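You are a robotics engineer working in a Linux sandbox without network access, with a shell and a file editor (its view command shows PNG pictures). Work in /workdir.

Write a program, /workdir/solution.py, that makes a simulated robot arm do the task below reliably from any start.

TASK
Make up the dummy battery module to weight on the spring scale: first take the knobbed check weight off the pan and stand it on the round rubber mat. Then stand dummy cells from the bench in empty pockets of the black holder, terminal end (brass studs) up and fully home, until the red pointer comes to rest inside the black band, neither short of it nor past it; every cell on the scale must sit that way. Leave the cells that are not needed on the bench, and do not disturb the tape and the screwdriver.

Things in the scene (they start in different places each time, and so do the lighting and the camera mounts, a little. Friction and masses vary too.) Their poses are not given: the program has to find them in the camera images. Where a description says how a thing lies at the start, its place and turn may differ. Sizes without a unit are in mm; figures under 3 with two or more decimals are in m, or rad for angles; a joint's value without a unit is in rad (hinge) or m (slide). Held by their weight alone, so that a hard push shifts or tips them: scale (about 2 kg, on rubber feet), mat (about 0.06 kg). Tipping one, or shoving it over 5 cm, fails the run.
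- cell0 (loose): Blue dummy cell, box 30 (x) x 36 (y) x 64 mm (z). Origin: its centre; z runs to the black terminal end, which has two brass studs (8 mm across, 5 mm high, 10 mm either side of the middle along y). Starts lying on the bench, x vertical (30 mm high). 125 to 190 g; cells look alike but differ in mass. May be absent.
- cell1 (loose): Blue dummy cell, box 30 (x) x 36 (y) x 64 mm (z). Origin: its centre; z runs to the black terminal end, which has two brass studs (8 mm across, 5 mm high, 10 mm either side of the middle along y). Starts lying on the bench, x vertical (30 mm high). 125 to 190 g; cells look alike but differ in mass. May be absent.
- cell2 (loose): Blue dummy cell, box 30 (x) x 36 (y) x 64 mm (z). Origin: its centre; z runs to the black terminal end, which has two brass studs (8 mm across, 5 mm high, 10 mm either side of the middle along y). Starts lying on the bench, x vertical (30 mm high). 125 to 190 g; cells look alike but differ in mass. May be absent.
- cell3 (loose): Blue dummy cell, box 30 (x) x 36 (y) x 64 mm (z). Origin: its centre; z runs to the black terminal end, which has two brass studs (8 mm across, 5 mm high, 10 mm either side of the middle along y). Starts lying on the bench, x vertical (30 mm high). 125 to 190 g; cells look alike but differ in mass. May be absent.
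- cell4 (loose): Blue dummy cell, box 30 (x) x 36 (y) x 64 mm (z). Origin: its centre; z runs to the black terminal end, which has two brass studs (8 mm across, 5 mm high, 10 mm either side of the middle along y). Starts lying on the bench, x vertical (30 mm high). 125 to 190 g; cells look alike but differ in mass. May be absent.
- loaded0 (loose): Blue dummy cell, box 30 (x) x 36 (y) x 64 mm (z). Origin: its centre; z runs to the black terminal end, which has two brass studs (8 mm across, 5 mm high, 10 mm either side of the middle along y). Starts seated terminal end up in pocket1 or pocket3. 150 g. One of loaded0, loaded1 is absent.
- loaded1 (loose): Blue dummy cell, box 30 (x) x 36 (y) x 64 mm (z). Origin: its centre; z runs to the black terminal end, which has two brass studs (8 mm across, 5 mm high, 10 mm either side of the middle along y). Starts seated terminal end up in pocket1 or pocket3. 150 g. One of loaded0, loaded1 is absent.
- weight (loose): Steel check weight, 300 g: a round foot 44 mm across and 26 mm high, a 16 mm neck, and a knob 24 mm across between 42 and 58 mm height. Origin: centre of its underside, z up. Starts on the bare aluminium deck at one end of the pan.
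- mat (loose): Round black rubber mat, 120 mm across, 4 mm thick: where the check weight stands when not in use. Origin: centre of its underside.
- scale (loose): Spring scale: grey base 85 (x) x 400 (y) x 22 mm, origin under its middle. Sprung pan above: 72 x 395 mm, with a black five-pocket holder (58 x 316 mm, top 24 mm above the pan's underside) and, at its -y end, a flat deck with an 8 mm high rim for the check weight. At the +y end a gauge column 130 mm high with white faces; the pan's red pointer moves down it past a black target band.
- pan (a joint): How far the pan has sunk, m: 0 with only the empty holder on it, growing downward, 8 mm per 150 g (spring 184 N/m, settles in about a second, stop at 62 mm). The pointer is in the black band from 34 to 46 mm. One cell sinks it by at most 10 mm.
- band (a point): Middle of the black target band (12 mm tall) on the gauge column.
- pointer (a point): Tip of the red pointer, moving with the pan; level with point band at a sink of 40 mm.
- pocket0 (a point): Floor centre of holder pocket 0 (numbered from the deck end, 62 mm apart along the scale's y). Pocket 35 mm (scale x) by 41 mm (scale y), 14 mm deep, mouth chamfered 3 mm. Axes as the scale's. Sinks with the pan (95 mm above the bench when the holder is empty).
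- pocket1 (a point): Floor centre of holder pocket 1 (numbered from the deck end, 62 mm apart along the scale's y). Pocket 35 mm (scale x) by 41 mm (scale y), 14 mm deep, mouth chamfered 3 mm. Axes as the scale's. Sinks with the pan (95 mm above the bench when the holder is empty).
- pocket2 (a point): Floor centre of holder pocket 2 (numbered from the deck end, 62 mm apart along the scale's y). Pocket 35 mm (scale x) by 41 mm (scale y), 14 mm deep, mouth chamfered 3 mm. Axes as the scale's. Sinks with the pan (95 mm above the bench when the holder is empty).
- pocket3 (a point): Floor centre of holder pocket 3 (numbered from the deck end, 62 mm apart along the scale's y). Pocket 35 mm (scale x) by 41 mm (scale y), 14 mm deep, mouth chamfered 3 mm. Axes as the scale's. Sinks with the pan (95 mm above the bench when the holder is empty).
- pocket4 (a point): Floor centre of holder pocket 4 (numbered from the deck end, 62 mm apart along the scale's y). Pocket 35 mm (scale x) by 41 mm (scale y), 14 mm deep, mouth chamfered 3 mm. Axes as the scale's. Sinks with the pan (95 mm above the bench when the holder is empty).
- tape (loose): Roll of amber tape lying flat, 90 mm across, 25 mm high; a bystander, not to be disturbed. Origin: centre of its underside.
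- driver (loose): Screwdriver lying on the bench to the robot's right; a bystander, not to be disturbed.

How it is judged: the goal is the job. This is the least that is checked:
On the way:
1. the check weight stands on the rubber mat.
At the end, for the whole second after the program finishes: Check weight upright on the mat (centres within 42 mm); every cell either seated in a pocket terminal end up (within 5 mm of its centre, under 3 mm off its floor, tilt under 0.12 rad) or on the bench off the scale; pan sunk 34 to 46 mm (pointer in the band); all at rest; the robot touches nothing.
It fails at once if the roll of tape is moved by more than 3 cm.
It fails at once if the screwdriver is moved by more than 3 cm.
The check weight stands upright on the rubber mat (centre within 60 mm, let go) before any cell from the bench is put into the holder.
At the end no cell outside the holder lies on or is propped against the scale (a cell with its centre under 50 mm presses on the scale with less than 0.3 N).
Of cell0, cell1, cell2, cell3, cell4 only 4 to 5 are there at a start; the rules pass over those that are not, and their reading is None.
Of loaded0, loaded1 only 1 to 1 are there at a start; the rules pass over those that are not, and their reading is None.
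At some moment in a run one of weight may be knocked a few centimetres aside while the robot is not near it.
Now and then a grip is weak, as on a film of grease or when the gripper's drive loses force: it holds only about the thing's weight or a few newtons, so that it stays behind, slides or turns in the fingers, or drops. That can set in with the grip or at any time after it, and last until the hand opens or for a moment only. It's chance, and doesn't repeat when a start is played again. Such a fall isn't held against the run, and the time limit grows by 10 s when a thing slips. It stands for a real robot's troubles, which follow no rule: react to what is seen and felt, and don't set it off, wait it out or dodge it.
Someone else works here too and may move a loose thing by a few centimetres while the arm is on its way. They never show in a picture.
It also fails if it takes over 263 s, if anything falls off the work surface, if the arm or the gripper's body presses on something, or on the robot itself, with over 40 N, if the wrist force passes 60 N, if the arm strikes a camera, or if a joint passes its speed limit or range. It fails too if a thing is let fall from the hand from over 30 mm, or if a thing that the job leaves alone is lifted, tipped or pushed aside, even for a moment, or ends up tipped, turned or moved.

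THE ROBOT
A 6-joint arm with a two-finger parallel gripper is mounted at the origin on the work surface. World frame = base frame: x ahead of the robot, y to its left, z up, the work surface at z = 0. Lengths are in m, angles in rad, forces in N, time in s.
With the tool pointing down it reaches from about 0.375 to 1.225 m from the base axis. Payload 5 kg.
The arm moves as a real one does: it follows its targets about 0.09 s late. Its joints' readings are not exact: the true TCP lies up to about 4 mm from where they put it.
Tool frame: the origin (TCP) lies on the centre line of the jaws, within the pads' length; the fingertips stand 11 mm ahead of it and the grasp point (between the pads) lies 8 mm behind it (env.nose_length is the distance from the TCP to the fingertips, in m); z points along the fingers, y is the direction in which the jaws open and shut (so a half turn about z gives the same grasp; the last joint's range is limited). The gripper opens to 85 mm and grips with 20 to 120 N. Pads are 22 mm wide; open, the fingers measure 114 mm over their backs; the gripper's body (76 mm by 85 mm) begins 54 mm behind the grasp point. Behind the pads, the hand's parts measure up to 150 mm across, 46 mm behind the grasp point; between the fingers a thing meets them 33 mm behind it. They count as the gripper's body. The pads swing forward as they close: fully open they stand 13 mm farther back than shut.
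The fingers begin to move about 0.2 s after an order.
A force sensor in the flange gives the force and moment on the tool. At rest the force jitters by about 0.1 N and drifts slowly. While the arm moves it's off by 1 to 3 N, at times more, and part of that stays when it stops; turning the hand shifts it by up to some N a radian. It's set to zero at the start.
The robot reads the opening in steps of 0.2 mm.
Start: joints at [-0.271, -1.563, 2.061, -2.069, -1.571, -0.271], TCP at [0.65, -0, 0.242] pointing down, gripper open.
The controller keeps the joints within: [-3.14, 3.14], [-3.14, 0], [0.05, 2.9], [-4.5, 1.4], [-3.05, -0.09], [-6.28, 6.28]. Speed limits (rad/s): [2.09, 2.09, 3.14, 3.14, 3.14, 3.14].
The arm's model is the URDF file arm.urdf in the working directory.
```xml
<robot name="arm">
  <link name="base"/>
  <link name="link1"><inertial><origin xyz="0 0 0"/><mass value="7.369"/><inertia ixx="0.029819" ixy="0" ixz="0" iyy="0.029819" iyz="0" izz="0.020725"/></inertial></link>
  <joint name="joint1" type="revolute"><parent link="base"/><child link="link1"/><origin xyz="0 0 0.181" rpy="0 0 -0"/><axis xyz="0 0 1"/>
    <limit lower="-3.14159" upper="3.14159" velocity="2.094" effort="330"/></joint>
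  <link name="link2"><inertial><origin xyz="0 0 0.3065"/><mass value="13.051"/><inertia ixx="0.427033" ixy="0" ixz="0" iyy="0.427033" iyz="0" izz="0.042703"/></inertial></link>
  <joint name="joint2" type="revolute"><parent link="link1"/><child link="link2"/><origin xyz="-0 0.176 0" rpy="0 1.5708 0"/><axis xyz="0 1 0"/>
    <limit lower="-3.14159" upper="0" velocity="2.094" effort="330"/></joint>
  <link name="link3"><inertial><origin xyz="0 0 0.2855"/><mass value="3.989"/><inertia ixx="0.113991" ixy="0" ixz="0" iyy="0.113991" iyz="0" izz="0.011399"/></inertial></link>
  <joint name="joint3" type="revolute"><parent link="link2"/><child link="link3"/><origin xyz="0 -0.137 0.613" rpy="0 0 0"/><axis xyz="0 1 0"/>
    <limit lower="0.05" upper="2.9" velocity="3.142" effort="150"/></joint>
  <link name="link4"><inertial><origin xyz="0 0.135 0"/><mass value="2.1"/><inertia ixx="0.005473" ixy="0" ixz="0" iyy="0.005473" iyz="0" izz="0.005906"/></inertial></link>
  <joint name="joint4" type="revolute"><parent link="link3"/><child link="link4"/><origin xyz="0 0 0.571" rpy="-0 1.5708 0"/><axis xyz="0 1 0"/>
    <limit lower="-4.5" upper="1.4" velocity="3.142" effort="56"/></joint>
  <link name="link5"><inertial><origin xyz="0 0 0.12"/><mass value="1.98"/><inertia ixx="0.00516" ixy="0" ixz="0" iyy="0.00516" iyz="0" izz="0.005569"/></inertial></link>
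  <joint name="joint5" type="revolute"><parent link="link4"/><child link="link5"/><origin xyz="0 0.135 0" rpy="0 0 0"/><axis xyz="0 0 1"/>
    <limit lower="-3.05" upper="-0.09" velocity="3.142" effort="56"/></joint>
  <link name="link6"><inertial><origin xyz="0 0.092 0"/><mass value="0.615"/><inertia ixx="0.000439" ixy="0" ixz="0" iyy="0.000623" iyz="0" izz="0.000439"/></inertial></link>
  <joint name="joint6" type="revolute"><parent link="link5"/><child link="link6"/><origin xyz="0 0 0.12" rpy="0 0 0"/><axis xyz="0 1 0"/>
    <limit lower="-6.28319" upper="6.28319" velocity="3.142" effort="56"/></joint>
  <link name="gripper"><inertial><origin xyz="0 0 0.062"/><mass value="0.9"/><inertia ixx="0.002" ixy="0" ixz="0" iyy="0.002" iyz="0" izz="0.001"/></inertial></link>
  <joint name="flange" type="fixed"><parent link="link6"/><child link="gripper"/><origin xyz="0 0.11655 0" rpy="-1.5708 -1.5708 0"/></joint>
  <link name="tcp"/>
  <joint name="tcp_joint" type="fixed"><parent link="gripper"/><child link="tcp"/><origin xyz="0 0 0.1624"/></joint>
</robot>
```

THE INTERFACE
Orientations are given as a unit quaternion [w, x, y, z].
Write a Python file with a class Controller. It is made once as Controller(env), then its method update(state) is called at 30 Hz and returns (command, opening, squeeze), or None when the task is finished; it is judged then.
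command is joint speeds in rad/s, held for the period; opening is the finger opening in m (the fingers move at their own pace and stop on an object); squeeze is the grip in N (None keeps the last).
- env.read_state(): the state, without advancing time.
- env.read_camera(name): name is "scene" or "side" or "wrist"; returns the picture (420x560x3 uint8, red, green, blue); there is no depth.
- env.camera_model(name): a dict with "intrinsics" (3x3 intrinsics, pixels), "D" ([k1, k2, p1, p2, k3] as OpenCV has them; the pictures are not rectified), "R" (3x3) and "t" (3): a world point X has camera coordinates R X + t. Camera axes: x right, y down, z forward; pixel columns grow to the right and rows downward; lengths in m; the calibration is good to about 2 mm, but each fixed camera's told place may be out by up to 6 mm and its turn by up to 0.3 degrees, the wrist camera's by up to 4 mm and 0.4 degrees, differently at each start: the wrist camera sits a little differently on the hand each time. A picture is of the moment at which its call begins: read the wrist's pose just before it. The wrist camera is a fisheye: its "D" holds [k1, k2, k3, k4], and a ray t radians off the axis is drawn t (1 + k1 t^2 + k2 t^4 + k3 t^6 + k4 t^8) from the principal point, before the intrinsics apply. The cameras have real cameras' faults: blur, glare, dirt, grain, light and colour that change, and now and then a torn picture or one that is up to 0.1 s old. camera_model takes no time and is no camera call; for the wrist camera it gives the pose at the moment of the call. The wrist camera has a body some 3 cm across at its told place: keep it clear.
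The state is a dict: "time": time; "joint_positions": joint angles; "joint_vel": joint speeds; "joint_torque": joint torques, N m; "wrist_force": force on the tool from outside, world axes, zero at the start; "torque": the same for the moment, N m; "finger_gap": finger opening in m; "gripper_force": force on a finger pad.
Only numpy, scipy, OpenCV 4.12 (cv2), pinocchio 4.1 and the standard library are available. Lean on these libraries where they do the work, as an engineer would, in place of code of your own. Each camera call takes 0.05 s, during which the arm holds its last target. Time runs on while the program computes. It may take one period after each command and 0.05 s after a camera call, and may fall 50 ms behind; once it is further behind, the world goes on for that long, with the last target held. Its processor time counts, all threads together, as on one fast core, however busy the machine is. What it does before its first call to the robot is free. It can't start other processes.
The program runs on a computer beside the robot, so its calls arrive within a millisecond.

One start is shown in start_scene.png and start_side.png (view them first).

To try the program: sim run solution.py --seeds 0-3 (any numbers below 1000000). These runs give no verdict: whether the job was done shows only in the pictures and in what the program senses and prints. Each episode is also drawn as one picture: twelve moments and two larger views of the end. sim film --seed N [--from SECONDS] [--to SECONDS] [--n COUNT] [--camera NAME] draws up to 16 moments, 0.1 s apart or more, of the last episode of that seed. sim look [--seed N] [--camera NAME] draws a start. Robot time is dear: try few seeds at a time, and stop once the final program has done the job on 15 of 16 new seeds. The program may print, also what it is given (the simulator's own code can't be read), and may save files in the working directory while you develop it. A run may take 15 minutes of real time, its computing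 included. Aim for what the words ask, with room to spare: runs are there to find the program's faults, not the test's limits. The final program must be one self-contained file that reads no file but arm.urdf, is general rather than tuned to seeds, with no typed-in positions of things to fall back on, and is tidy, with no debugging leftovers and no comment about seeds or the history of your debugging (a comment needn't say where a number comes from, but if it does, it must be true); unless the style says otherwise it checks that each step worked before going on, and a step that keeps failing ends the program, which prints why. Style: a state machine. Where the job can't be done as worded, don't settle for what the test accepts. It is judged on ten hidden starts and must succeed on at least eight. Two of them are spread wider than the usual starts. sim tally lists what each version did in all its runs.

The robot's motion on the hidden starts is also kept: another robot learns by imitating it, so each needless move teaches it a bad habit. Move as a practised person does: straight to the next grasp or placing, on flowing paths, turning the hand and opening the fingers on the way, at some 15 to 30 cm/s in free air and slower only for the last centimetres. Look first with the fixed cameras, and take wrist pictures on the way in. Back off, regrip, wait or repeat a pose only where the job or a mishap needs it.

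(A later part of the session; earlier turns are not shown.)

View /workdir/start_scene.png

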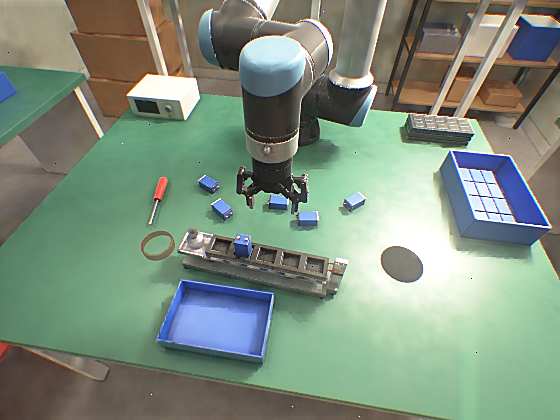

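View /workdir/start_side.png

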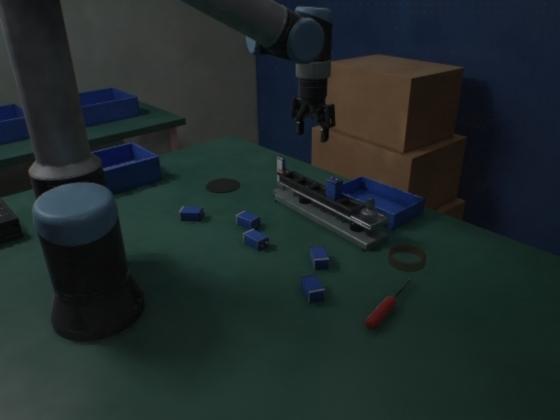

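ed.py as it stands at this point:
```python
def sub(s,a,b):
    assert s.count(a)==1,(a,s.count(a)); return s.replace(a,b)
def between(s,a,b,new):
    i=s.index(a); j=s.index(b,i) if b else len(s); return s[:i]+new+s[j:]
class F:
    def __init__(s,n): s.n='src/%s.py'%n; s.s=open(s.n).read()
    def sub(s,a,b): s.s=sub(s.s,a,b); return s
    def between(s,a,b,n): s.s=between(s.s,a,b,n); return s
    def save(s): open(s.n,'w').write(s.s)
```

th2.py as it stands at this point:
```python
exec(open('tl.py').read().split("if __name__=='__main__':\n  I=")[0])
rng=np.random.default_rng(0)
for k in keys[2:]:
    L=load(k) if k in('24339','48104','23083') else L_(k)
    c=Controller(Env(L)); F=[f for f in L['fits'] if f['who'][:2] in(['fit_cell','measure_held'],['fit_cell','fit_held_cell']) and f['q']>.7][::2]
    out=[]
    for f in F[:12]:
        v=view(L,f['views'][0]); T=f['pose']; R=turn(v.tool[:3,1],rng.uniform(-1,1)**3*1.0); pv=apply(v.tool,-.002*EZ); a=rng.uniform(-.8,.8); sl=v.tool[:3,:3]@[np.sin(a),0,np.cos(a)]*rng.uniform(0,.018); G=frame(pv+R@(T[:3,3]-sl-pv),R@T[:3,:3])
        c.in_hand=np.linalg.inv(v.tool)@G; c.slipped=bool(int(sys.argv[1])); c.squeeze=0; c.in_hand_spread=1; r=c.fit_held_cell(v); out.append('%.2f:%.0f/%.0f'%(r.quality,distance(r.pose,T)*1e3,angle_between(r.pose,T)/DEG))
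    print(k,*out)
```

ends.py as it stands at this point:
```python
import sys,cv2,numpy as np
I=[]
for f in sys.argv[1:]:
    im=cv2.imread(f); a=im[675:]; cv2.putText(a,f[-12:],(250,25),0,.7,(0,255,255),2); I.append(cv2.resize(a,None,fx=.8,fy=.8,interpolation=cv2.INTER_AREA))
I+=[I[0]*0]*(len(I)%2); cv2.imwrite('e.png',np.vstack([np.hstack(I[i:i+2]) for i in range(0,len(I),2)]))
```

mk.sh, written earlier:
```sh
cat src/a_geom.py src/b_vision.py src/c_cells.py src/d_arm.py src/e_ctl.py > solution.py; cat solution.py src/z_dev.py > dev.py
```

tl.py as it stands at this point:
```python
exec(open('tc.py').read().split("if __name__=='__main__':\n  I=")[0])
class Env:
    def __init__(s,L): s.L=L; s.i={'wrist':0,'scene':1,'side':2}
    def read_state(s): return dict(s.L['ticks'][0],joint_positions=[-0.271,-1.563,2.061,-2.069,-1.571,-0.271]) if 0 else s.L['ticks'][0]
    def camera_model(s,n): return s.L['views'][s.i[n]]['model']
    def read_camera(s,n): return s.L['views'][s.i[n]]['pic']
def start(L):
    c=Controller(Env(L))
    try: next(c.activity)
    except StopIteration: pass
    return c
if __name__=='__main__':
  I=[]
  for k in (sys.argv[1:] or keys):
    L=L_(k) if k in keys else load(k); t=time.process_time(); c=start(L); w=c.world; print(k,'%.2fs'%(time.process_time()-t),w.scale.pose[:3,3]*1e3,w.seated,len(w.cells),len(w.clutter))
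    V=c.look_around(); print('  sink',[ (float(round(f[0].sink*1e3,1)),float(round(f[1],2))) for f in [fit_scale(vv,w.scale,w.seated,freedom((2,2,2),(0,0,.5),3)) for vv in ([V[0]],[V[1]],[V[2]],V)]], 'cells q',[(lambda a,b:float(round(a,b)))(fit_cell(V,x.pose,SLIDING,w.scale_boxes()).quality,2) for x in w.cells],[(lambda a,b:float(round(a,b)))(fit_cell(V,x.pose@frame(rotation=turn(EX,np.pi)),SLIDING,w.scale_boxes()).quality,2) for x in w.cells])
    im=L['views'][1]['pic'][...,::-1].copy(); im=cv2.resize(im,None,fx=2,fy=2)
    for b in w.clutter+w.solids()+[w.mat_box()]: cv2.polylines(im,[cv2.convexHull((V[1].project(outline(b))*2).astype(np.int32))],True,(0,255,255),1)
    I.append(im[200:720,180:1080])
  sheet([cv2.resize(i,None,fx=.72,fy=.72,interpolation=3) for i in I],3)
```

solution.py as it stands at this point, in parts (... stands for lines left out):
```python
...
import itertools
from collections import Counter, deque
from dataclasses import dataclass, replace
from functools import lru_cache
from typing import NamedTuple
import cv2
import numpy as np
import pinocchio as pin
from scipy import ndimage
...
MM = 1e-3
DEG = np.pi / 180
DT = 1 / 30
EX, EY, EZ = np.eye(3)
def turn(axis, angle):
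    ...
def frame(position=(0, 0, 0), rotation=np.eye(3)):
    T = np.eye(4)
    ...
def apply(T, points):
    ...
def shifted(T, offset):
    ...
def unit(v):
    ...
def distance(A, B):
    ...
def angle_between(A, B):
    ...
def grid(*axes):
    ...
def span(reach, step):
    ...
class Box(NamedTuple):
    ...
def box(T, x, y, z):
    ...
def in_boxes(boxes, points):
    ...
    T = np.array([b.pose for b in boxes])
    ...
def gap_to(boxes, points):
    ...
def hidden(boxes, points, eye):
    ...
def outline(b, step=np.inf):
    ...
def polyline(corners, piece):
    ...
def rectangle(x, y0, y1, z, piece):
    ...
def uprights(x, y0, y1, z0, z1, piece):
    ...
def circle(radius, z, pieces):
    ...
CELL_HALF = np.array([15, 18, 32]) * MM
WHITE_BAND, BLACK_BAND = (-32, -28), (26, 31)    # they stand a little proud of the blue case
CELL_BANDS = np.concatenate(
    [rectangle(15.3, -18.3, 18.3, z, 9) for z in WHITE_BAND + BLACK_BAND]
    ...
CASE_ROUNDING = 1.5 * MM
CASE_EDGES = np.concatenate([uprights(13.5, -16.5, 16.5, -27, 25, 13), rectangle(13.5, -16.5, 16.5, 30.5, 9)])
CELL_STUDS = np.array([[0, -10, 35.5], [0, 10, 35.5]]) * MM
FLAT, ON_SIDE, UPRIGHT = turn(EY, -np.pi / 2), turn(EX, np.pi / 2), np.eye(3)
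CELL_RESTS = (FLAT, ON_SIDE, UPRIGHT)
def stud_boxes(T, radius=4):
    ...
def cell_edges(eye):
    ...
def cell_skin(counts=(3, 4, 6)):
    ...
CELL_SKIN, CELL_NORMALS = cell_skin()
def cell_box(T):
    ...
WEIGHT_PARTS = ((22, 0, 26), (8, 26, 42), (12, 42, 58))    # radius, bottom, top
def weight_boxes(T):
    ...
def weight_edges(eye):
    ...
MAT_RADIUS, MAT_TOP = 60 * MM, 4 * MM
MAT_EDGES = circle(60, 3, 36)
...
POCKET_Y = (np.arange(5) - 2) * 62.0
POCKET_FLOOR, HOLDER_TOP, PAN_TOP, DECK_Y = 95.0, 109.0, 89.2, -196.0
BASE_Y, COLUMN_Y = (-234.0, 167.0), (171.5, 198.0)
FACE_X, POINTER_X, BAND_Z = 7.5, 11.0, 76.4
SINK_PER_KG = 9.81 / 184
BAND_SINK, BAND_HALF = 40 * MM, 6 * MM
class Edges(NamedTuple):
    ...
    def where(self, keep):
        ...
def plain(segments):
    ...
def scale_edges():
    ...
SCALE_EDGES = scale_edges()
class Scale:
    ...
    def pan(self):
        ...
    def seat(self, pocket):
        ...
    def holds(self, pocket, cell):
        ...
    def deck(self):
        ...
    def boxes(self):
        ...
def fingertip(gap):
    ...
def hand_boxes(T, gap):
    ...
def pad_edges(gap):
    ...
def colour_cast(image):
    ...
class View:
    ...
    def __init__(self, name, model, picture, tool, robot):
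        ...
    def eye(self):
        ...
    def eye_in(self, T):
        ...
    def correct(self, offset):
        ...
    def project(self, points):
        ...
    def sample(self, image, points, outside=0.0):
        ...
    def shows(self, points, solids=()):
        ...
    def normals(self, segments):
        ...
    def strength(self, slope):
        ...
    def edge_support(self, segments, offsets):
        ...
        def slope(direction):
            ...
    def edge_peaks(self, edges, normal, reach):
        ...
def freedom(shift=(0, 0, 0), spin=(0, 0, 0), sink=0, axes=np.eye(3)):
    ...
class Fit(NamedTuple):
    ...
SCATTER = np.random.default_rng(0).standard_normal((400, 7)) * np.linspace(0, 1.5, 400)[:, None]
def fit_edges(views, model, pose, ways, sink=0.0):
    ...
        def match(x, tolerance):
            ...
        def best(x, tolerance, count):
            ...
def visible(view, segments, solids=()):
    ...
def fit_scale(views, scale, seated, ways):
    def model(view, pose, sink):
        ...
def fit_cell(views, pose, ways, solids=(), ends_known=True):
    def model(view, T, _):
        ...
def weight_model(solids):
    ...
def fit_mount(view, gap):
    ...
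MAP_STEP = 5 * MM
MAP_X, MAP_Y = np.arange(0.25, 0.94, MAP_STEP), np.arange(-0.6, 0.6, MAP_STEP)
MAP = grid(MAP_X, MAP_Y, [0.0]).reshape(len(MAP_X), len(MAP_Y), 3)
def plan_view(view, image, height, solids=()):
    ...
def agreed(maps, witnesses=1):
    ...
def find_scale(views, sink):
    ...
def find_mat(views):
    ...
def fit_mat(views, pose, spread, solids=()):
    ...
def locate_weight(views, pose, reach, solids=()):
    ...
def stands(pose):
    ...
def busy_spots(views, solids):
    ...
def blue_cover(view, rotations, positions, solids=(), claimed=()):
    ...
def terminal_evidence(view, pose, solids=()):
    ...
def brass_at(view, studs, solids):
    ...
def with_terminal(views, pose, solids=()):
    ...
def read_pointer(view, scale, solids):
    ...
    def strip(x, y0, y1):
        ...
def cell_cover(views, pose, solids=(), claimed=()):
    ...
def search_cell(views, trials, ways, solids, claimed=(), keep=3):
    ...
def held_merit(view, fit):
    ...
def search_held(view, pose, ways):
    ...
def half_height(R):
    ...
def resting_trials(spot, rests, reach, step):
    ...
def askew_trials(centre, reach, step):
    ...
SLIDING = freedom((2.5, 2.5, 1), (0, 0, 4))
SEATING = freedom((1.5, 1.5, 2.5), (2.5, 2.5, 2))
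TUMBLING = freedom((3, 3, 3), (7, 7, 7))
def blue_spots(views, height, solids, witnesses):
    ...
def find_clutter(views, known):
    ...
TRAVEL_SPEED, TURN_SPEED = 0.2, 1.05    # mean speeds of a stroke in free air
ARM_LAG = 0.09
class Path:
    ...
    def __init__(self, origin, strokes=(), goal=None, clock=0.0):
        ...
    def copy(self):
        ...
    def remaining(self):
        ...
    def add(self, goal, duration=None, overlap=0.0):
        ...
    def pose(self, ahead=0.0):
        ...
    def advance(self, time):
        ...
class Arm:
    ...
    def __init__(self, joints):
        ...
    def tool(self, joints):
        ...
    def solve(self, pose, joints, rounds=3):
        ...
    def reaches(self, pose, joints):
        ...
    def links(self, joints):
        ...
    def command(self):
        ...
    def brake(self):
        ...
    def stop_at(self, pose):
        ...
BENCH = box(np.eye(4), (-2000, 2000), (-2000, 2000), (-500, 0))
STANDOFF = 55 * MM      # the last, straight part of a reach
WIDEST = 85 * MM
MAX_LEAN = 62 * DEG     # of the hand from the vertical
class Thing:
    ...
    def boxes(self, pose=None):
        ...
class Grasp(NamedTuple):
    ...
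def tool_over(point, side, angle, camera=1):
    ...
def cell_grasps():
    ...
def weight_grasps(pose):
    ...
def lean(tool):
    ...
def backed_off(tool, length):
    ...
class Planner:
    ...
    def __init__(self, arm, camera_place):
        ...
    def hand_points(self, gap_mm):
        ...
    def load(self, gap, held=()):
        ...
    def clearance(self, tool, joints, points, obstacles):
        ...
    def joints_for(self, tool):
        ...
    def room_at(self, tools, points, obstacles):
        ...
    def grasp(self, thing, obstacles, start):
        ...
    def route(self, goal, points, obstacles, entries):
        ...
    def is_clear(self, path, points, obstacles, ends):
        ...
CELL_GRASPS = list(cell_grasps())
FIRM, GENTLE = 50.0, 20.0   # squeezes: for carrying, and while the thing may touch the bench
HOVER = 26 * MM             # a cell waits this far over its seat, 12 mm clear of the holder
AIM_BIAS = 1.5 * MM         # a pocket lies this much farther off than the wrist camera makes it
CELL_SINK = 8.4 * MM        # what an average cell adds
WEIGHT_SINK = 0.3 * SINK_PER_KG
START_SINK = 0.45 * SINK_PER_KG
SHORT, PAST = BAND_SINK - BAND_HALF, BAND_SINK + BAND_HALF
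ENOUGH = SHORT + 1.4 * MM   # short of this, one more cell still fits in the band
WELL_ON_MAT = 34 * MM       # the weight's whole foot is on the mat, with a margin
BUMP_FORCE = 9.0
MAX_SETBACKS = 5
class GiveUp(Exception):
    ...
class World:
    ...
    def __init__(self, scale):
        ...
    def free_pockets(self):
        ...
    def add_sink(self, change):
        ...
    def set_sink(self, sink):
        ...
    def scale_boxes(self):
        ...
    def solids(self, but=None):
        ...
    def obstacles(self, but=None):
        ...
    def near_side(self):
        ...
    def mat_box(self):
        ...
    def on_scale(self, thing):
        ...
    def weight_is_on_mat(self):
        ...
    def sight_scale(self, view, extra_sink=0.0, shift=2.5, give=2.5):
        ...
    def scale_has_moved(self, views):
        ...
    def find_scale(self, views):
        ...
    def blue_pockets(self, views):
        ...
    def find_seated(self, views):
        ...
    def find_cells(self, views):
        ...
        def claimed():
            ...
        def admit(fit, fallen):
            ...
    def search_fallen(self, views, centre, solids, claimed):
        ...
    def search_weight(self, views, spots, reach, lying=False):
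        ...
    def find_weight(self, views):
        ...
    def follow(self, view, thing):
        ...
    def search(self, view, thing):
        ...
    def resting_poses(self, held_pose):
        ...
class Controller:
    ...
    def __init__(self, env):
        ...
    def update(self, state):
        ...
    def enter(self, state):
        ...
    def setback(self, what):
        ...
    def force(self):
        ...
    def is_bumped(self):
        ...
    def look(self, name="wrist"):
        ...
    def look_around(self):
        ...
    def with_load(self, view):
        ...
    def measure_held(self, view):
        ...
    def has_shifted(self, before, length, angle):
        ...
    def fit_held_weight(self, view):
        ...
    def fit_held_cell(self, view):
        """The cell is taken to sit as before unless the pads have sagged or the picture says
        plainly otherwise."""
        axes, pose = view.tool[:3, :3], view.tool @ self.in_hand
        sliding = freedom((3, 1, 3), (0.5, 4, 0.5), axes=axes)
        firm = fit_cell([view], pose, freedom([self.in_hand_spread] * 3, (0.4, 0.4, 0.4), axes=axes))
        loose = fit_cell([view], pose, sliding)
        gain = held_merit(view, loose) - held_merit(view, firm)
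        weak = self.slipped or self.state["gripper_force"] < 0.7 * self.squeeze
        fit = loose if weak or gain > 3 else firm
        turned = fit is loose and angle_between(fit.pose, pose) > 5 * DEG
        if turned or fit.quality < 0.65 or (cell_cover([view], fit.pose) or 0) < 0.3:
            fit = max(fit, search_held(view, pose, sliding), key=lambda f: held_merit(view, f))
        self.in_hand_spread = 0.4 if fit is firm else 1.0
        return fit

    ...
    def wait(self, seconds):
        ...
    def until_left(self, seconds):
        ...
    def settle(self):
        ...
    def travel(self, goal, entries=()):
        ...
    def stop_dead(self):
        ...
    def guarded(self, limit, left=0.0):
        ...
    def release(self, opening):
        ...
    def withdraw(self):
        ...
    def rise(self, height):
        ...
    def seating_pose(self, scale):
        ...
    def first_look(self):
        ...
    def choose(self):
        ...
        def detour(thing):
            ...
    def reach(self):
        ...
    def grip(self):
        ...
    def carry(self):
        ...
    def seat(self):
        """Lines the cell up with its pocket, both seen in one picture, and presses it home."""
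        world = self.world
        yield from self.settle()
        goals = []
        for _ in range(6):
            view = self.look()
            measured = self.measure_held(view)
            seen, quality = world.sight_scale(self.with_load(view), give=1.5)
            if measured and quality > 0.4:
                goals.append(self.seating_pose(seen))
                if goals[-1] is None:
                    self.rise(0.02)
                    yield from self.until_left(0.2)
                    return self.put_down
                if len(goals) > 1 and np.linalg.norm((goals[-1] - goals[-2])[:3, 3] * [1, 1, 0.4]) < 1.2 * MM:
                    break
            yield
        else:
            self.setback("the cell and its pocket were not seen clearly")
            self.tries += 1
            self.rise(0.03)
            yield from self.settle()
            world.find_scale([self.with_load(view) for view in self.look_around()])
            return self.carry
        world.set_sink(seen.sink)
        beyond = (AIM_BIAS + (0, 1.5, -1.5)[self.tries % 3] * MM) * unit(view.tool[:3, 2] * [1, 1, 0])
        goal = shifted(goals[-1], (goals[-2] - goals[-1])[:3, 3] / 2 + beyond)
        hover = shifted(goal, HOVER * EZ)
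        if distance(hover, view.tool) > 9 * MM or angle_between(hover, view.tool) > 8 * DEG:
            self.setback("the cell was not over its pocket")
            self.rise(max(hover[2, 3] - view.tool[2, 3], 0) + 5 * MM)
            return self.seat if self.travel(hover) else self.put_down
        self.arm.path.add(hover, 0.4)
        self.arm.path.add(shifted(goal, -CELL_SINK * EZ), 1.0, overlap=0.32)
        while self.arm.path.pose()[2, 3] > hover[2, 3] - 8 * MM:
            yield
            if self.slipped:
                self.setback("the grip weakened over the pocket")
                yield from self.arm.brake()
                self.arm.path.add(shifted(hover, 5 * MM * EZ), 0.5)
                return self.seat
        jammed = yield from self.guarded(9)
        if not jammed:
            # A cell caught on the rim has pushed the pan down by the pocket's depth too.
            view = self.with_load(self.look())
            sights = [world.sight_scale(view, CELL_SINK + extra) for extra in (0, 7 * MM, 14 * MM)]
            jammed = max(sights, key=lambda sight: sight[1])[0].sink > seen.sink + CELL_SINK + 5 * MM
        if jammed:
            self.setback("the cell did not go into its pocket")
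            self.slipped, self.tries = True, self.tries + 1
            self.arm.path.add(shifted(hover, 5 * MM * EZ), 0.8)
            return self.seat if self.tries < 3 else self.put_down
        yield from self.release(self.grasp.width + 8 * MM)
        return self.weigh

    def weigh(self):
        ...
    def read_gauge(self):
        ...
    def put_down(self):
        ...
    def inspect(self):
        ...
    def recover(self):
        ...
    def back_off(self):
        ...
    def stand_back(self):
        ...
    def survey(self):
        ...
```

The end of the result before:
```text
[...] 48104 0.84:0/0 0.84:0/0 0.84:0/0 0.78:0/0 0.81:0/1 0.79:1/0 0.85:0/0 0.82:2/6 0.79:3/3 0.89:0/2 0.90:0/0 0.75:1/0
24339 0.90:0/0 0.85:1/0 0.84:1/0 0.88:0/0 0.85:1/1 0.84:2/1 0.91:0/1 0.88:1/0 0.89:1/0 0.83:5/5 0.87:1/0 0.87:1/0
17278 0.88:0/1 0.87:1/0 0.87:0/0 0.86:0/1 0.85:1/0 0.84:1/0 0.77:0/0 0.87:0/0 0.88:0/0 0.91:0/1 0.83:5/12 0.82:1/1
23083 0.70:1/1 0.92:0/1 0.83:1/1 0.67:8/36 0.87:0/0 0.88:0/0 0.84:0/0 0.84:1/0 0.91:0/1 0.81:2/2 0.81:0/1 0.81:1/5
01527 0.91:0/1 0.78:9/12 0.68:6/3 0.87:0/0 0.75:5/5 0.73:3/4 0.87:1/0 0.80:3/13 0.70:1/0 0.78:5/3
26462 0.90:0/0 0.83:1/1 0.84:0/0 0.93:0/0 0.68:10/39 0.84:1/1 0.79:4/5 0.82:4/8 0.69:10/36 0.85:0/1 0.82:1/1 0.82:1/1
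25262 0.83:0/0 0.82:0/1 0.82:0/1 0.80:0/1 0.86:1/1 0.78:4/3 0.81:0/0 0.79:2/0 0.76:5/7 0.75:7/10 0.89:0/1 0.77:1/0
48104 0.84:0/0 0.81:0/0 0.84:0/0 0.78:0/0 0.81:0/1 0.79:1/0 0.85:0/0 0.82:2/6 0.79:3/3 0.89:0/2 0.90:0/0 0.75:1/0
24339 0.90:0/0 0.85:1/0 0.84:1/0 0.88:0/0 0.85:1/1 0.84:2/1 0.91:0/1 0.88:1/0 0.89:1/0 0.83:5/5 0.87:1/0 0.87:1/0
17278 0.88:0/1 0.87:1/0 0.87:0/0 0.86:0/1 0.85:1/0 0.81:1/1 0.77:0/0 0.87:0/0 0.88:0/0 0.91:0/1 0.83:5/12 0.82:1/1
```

```bash
cd /workdir && cat > p13.py <<'E'
from ed import *
e=F('e_ctl')
e.sub("""        turned = fit is loose and angle_between(fit.pose, pose) > 5 * DEG
        if turned or""","""        moved = angle_between(fit.pose, pose) > 3 * DEG or distance(fit.pose, pose) > 2.5 * MM
        if (fit is loose and moved) or""")
e.sub("""                self.arm.path.add(shifted(hover, 5 * MM * EZ), 0.5)
                return self.seat
""","""                self.arm.path.add(shifted(hover, 5 * MM * EZ), 0.5)
                return self.seat
""").save()
E
python3 p13.py; sh mk.sh; python3 th2.py 0; . ./fn.sh; mkdrop "{'26462':[('put_down',1,1.0),('seat',1,0.3),('seat',3,0.15)],'25262':[('put_down',1,0.75),('seat',1,0.4),('seat',3,1.15)]}"; sim run drop.py --seeds 4-5
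```

```text
23083 0.70:1/1 0.92:0/1 0.85:0/0 0.84:0/0 0.87:0/0 0.88:0/0 0.83:2/1 0.84:1/0 0.91:0/1 0.81:2/2 0.81:1/1 0.86:2/7
01527 0.91:0/1 0.78:9/12 0.86:7/39 0.87:0/0 0.75:5/5 0.73:3/4 0.89:0/0 0.85:2/7 0.70:1/0 0.78:5/3
26462 0.90:0/0 0.83:1/1 0.83:0/1 0.93:0/0 0.85:0/1 0.84:1/1 0.89:0/0 0.82:4/8 0.69:10/36 0.85:0/1 0.82:1/1 0.82:1/1
25262 0.83:0/0 0.82:0/1 0.82:0/1 0.80:0/1 0.86:1/1 0.78:4/3 0.81:0/0 0.79:2/0 0.76:5/7 0.75:7/10 0.89:0/1 0.77:1/0
48104 0.84:0/0 0.81:0/0 0.84:0/0 0.78:0/0 0.81:0/1 0.79:1/0 0.85:0/0 0.82:2/6 0.79:3/3 0.89:0/2 0.90:0/0 0.75:1/0
24339 0.90:0/0 0.85:1/0 0.84:1/0 0.89:0/0 0.85:1/0 0.84:2/1 0.91:0/1 0.88:1/0 0.89:1/0 0.83:5/5 0.87:1/0 0.87:1/0
17278 0.88:0/1 0.87:1/0 0.87:0/0 0.86:0/1 0.85:1/0 0.81:1/1 0.77:0/0 0.87:0/0 0.88:0/0 0.91:0/1 0.83:5/12 0.83:4/7
seed 4: ran (22.16 s, 2.29 s of it while the program computed)
  peaks (forces smoothed over 0.04 s; joint_speed as a share of its limit): {'wrist_N': 10.72, 'joint_speed': 0.68}
  printed:
    INJECTED drop at 4.5 [578. -89. 152.]
    4.8 s: a thing slipped from the fingers
    INJECTED drop at 19.5 [ 635. -103.  166.]
    20.2 s: the cell was not over its pocket
    Stopped: there is no room to put down what the hand holds.
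    log 26462
seed 5: ran (22.49 s, 6.61 s of it while the program computed)
  peaks (forces smoothed over 0.04 s; joint_speed as a share of its limit): {'wrist_N': 3.52, 'joint_speed': 0.31}
  printed:
    INJECTED drop at 4.2 [528. -80. 157.]
    4.6 s: a thing slipped from the fingers
    8.3 s: there is no room for a grasp
    10.9 s: there is no room for a grasp
    13.2 s: there is no room for a grasp
    15.5 s: there is no room for a grasp
    17.9 s: there is no room for a grasp
    20.9 s: there is no room for a grasp
    Stopped: there is no room for a grasp, 6 times.
    log 25262
seed 4 drawn, picture: /workdir/pics/film_24_4.png
seed 5 drawn, picture: /workdir/pics/film_24_5.png
2 run
```

```bash
cd /workdir && cp data/run_26462.pkl data/noroom_26462.pkl; cp data/run_25262.pkl data/nograsp_25262.pkl; sed -n '/^ 19\./,$p' data/run_26462.txt | grep -v search_held | cut -c1-170; grep -v 'search_weight.*q=0.[2-4]' data/run_25262.txt| sed -n '/^  4\./,/^ 10/p'  | cut -c1-170; python3 ends.py pics/film_24_*
```

View /workdir/e.png

```text
 19.49 ## INJECTED drop at 19.5 [ 635. -103.  166.]
 19.89    fit#61 fit_cell/fit_held_cell [16] q=0.22 [ 642.4 -104.3  146.3] d [-0.  -0.2  0. ] 0.1deg 
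 19.89    fit#62 fit_cell/fit_held_cell [16] q=0.24 [ 642.4 -104.4  147.7] d [-0.  -0.3  1.3] 0.6deg 
 19.89    fit#119 fit_scale/sight_scale [16] q=0.62 [655.   17.   -5.6] d [-0.2 -2.4 -5.3] 0.4deg sink 11.9
 20.17    fit#120 fit_cell/fit_held_cell [17] q=0.80 [ 639.1 -104.1  112.3] d [-0.2 -0.   0.1] 0.1deg 
 20.17    fit#121 fit_cell/fit_held_cell [17] q=0.80 [ 639.  -104.1  112.3] d [-0.3 -0.   0.1] 0.2deg 
 20.17    fit#122 fit_scale/sight_scale [17] q=0.63 [655.1  17.   -5.3] d [-0.1 -2.4 -4.9] 0.4deg sink 12.2
 20.17 ## 20.2 s: the cell was not over its pocket
 20.17 > put_down seated [3] cells  
 20.17 ## Stopped: there is no room to put down what the hand holds.
  4.19 ## INJECTED drop at 4.2 [528. -80. 157.]
  4.56 > recover seated [1] cells  
  4.56 ## 4.6 s: a thing slipped from the fingers
  5.29 > survey seated [1] cells  
  5.89    fit#30 fit_scale/scale_has_moved [4, 5, 6] q=0.75 [623.1  60.4   0.2] d [ 0.6  0.5 -0.2] 0.1deg sink 6.8
  5.89    fit#31 fit_scale/scale_has_moved [4, 5, 6] q=0.75 [623.1  60.4   0.2] d [ 0.6  0.6 -0.2] 0.1deg sink 6.8
  5.89    fit#39 fit_cell/find_seated [4, 5, 6] q=0.66 [619.7  -1.7 118.5] d [ 0.3  0.4 -2.1] 1.3deg 
  5.89    home 1 [ 0.3  0.4 -2.1] tilt 1.3
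  5.89    fit#40 fit_cell/find_cells [4, 5, 6] q=0.81 [ 463.9 -109.8   15.3] d [ 0.5 -0.1  0.2] 1.7deg 
  5.89    fit#41 fit_cell/find_cells [4, 5, 6] q=0.80 [477.1  63.8  15.5] d [0.2 0.7 0.2] 0.2deg 
  5.89    fit#42 fit_cell/find_cells [4, 5, 6] q=0.71 [468.6 234.   15.4] d [-0.6  0.9  0.2] 5.6deg 
  5.89    fit#43 fit_cell/find_cells [4, 5, 6] q=0.77 [ 477.7 -316.3   15. ] d [ 0.6 -0.2  0.1] 0.8deg 
  5.89    fit#44 fit_cell/find_cells [4, 5, 6] q=0.75 [515.8 -45.2  14.4] d [ 0.3  0.3 -0.1] 0.8deg 
  5.89    fit#46 locate_weight/search_weight [4, 5, 6] q=0.61 [645.6 -77.1  -0. ] d [ 0.1 -0.1 -0. ] 0.0deg 
  5.89    fit#49 locate_weight/search_weight [4, 5, 6] q=0.59 [672.1 -65.6  21.9] d [-0.9 -0.6 -0.1] 2.0deg 
  5.89    fit#50 locate_weight/search_weight [4, 5, 6] q=0.51 [682.8 -46.7  22. ] d [-1.  -0.5  0. ] 1.1deg 
  5.89    fit#51 locate_weight/search_weight [4, 5, 6] q=0.57 [677.4 -34.1  21.9] d [ 0.1  0.1 -0.1] 0.9deg 
  5.89    fit#52 locate_weight/search_weight [4, 5, 6] q=0.54 [656.2 -38.4  21.8] d [-0.8  0.3 -0.2] 0.3deg 
  5.89    fit#53 locate_weight/search_weight [4, 5, 6] q=0.61 [649.8 -32.1  21.8] d [-0.7 -0.3 -0.2] 0.3deg 
  5.89    fit#54 locate_weight/search_weight [4, 5, 6] q=0.58 [643.4 -31.6  22. ] d [-0.2  0.2  0. ] 0.1deg 
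  5.89    fit#55 locate_weight/search_weight [4, 5, 6] q=0.52 [639.6 -38.3  21.7] d [-0.4  0.4 -0.3] 0.4deg 
  5.89    fit#56 locate_weight/search_weight [4, 5, 6] q=0.58 [633.3 -37.   22. ] d [ 0.1  0.2 -0. ] 3.4deg 
  5.89    fit#57 locate_weight/search_weight [4, 5, 6] q=0.56 [628.1 -40.7  22.2] d [-0.2 -0.5  0.2] 3.4deg 
  5.89    fit#58 locate_weight/search_weight [4, 5, 6] q=0.51 [632.3 -67.8  21.5] d [-0.7  0.2 -0.5] 4.3deg 
  5.89    fit#59 locate_weight/search_weight [4, 5, 6] q=0.57 [634.  -73.3  21.8] d [-0.2  0.  -0.2] 0.9deg 
  5.89    fit#60 locate_weight/search_weight [4, 5, 6] q=0.56 [636.6 -59.4  22.2] d [0.4 0.5 0.2] 0.8deg 
  5.89    fit#61 locate_weight/search_weight [4, 5, 6] q=0.53 [645.4 -87.2  21.7] d [-0.6 -0.4 -0.3] 5.5deg 
  5.89    fit#62 locate_weight/search_weight [4, 5, 6] q=0.60 [643.8 -78.6  22.3] d [0.3 0.1 0.3] 3.2deg 
  5.89    fit#63 locate_weight/search_weight [4, 5, 6] q=0.54 [657.1 -79.9  21.7] d [-0.8  0.3 -0.3] 1.6deg 
  5.89    fit#64 locate_weight/search_weight [4, 5, 6] q=0.60 [660.2 -78.   22.2] d [ 0.2 -0.2  0.2] 1.3deg 
  5.89    fit#65 locate_weight/search_weight [4, 5, 6] q=0.61 [667.8 -95.7  22.1] d [-0.5  0.1  0.1] 2.8deg 
  5.89    fit#88 locate_weight/search_weight [4, 5, 6] q=0.51 [515.9 -70.1  21.5] d [ 0.4 -0.4 -0.5] 2.1deg 
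  5.89    fit#92 locate_weight/search_weight [4, 5, 6] q=0.52 [ 466.  -107.8   21.4] d [-0.2  0.8 -0.6] 1.8deg 
  5.89    fit#94 locate_weight/search_weight [4, 5, 6] q=0.52 [ 492.9 -102.5   21.8] d [-0.1  1.  -0.2] 5.0deg 
  5.89    fit#97 locate_weight/search_weight [4, 5, 6] q=0.50 [ 472.1 -123.2   23.4] d [-0.9 -0.9  1.4] 2.3deg 
  5.89    fit#100 locate_weight/search_weight [4, 5, 6] q=0.53 [ 486.3 -127.3   22.6] d [-0.7 -0.4  0.6] 6.7deg 
  5.89    fit#102 locate_weight/search_weight [4, 5, 6] q=0.53 [ 508.8 -104.5   21.6] d [-0.5 -0.2 -0.4] 1.4deg 
  5.89 > choose seated [1] cells [((464, -110, 15), 0), ((477, 64, 16), 0), ((469, 234, 15), 0), ((478, -316, 15), 0), ((516, -45, 14), 0)] 
  8.29 ## 8.3 s: there is no room for a grasp
  8.29 > stand_back seated [1] cells  
  9.43 > survey seated [1] cells  
  9.76    fit#103 fit_scale/scale_has_moved [7, 8, 9] q=0.78 [623.7  60.9  -0.2] d [ 1.2  1.1 -0.6] 0.1deg sink 6.7
  9.76    fit#104 fit_scale/scale_has_moved [7, 8, 9] q=0.78 [623.7  60.9  -0.2] d [ 1.2  1.1 -0.5] 0.1deg sink 6.7
  9.76    fit#112 fit_cell/find_seated [7, 8, 9] q=0.75 [619.8  -1.9 120.6] d [ 0.4  0.2 -0.1] 1.1deg 
  9.76    home 1 [ 0.4  0.2 -0.1] tilt 1.1
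  9.76    fit#113 fit_cell/find_cells [7, 8, 9] q=0.79 [ 464.7 -109.4   15.3] d [ 0.8  0.4 -0. ] 0.1deg 
  9.76    fit#114 fit_cell/find_cells [7, 8, 9] q=0.77 [477.4  63.9  15.5] d [0.2 0.1 0. ] 0.6deg 
  9.76    fit#115 fit_cell/find_cells [7, 8, 9] q=0.72 [469.5 233.9  15.3] d [ 0.9 -0.1 -0.1] 0.2deg 
  9.76    fit#116 fit_cell/find_cells [7, 8, 9] q=0.72 [ 477.6 -316.2   15. ] d [-0.1  0.1 -0. ] 0.1deg 
  9.76    fit#117 fit_cell/find_cells [7, 8, 9] q=0.72 [516.4 -45.3  14.3] d [ 0.6 -0.2 -0.1] 0.0deg 
  9.76 > choose seated [1] cells [((465, -109, 15), 0), ((477, 64, 16), 0), ((470, 234, 15), 0), ((478, -316, 15), 0), ((516, -45, 14), 0)] 
 10.93 ## 10.9 s: there is no room for a grasp
```

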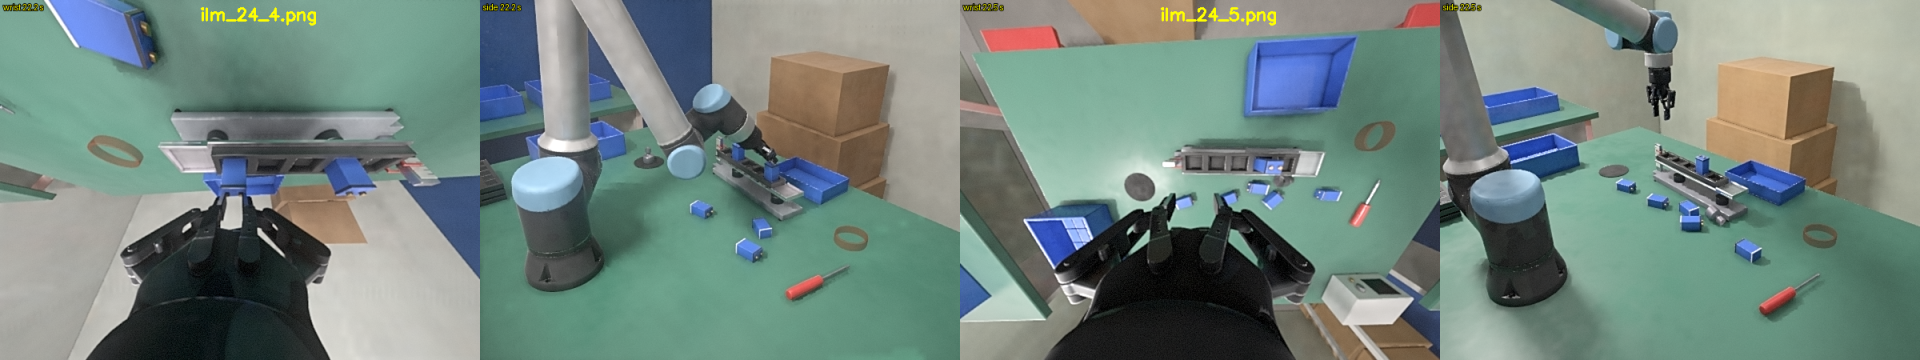

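```bash
cd /workdir && cat > tn.py <<'E'
exec(open('tl.py').read().split("if __name__=='__main__':\n  I=")[0])
def LL(f):
    L=pickle.load(open(f,'rb'))
    for d in L['views']: d['pic']=cv2.imdecode(d['pic'],1)
    return L
if __name__=='__main__':
    L=LL('data/nograsp_25262.pkl'); c=start(L); w=c.world; w.set_sink(.008); I=[]
    for ids in ((4,5,6),(7,8,9)):
        V=[view(L,i) for i in ids]; S=w.solids(w.weight)+w.clutter
        print(busy_spots(V,S)[:6]*1e3)
        grey=agreed([plan_view(v,1-v.green-v.blue,.02,S) for v in V],2)
        edges=[cv2.morphologyEx(v.shade[...,0],cv2.MORPH_GRADIENT,np.ones((3,3))) for v in V]
        busy=agreed([plan_view(v,e,.02,S) for v,e in zip(V,edges)],2)
        I+=[cv2.resize(np.dstack([np.clip(m*255,0,255)]*3).astype(np.uint8),(720,420),interpolation=0) for m in (grey,busy*4)]
        I+=[np.pad(L['views'][ids[0]]['pic'][...,::-1],((0,0),(0,160),(0,0))),np.pad(L['views'][ids[2]]['pic'][...,::-1],((0,0),(0,160),(0,0)))]
    sheet(I,2)
    L=LL('data/noroom_26462.pkl'); c=start(L); w=c.world; w.set_sink(.012); f=L['fits'][121]; v=view(L,f['views'][0]); tk=[t for t in L['ticks'] if t['time']>20][0]
    c.state=tk; c.arm=Arm(tk['joint_positions']); c.planner.arm=c.arm; c.in_hand=np.linalg.inv(v.tool)@f['pose']; w.weight.pose=w.mat; w.cells.pop(-1); w.held=Thing(True,f['pose'])
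    P=c.planner.load(tk['finger_gap'],w.held.boxes(c.in_hand)); print(tk['finger_gap'],c.planner.clearance(v.tool,c.arm.joints,P,w.obstacles()))
    c.rise(.035); path=c.arm.path.copy(); path.add(shifted(v.tool,.03*EZ),overlap=.5)
    print([round(c.planner.clearance(path.pose(t),c.arm.solve(path.pose(t),c.arm.joints),P,w.obstacles())*1e3) for t in np.arange(0,1.1,.1)], c.travel(shifted(v.tool,.03*EZ)))
E
python3 tn.py
```

View /workdir/z.png

```text
[[ 315.  515.    0.]
 [ 250.  595.    0.]
 [ 410.  515.    0.]
 [ 490.  210.    0.]
 [ 500.   65.    0.]
 [ 545. -135.    0.]]
[[ 360.  515.    0.]
 [ 500.   70.    0.]
 [ 490.  -90.    0.]
 [ 495.  230.    0.]
 [ 495. -330.    0.]
 [ 540. -130.    0.]]
0.022684 -0.004510194620272141
[-5, -5, -9, -6, 2, 9, 13, 14, 13, 13, 13] False
```

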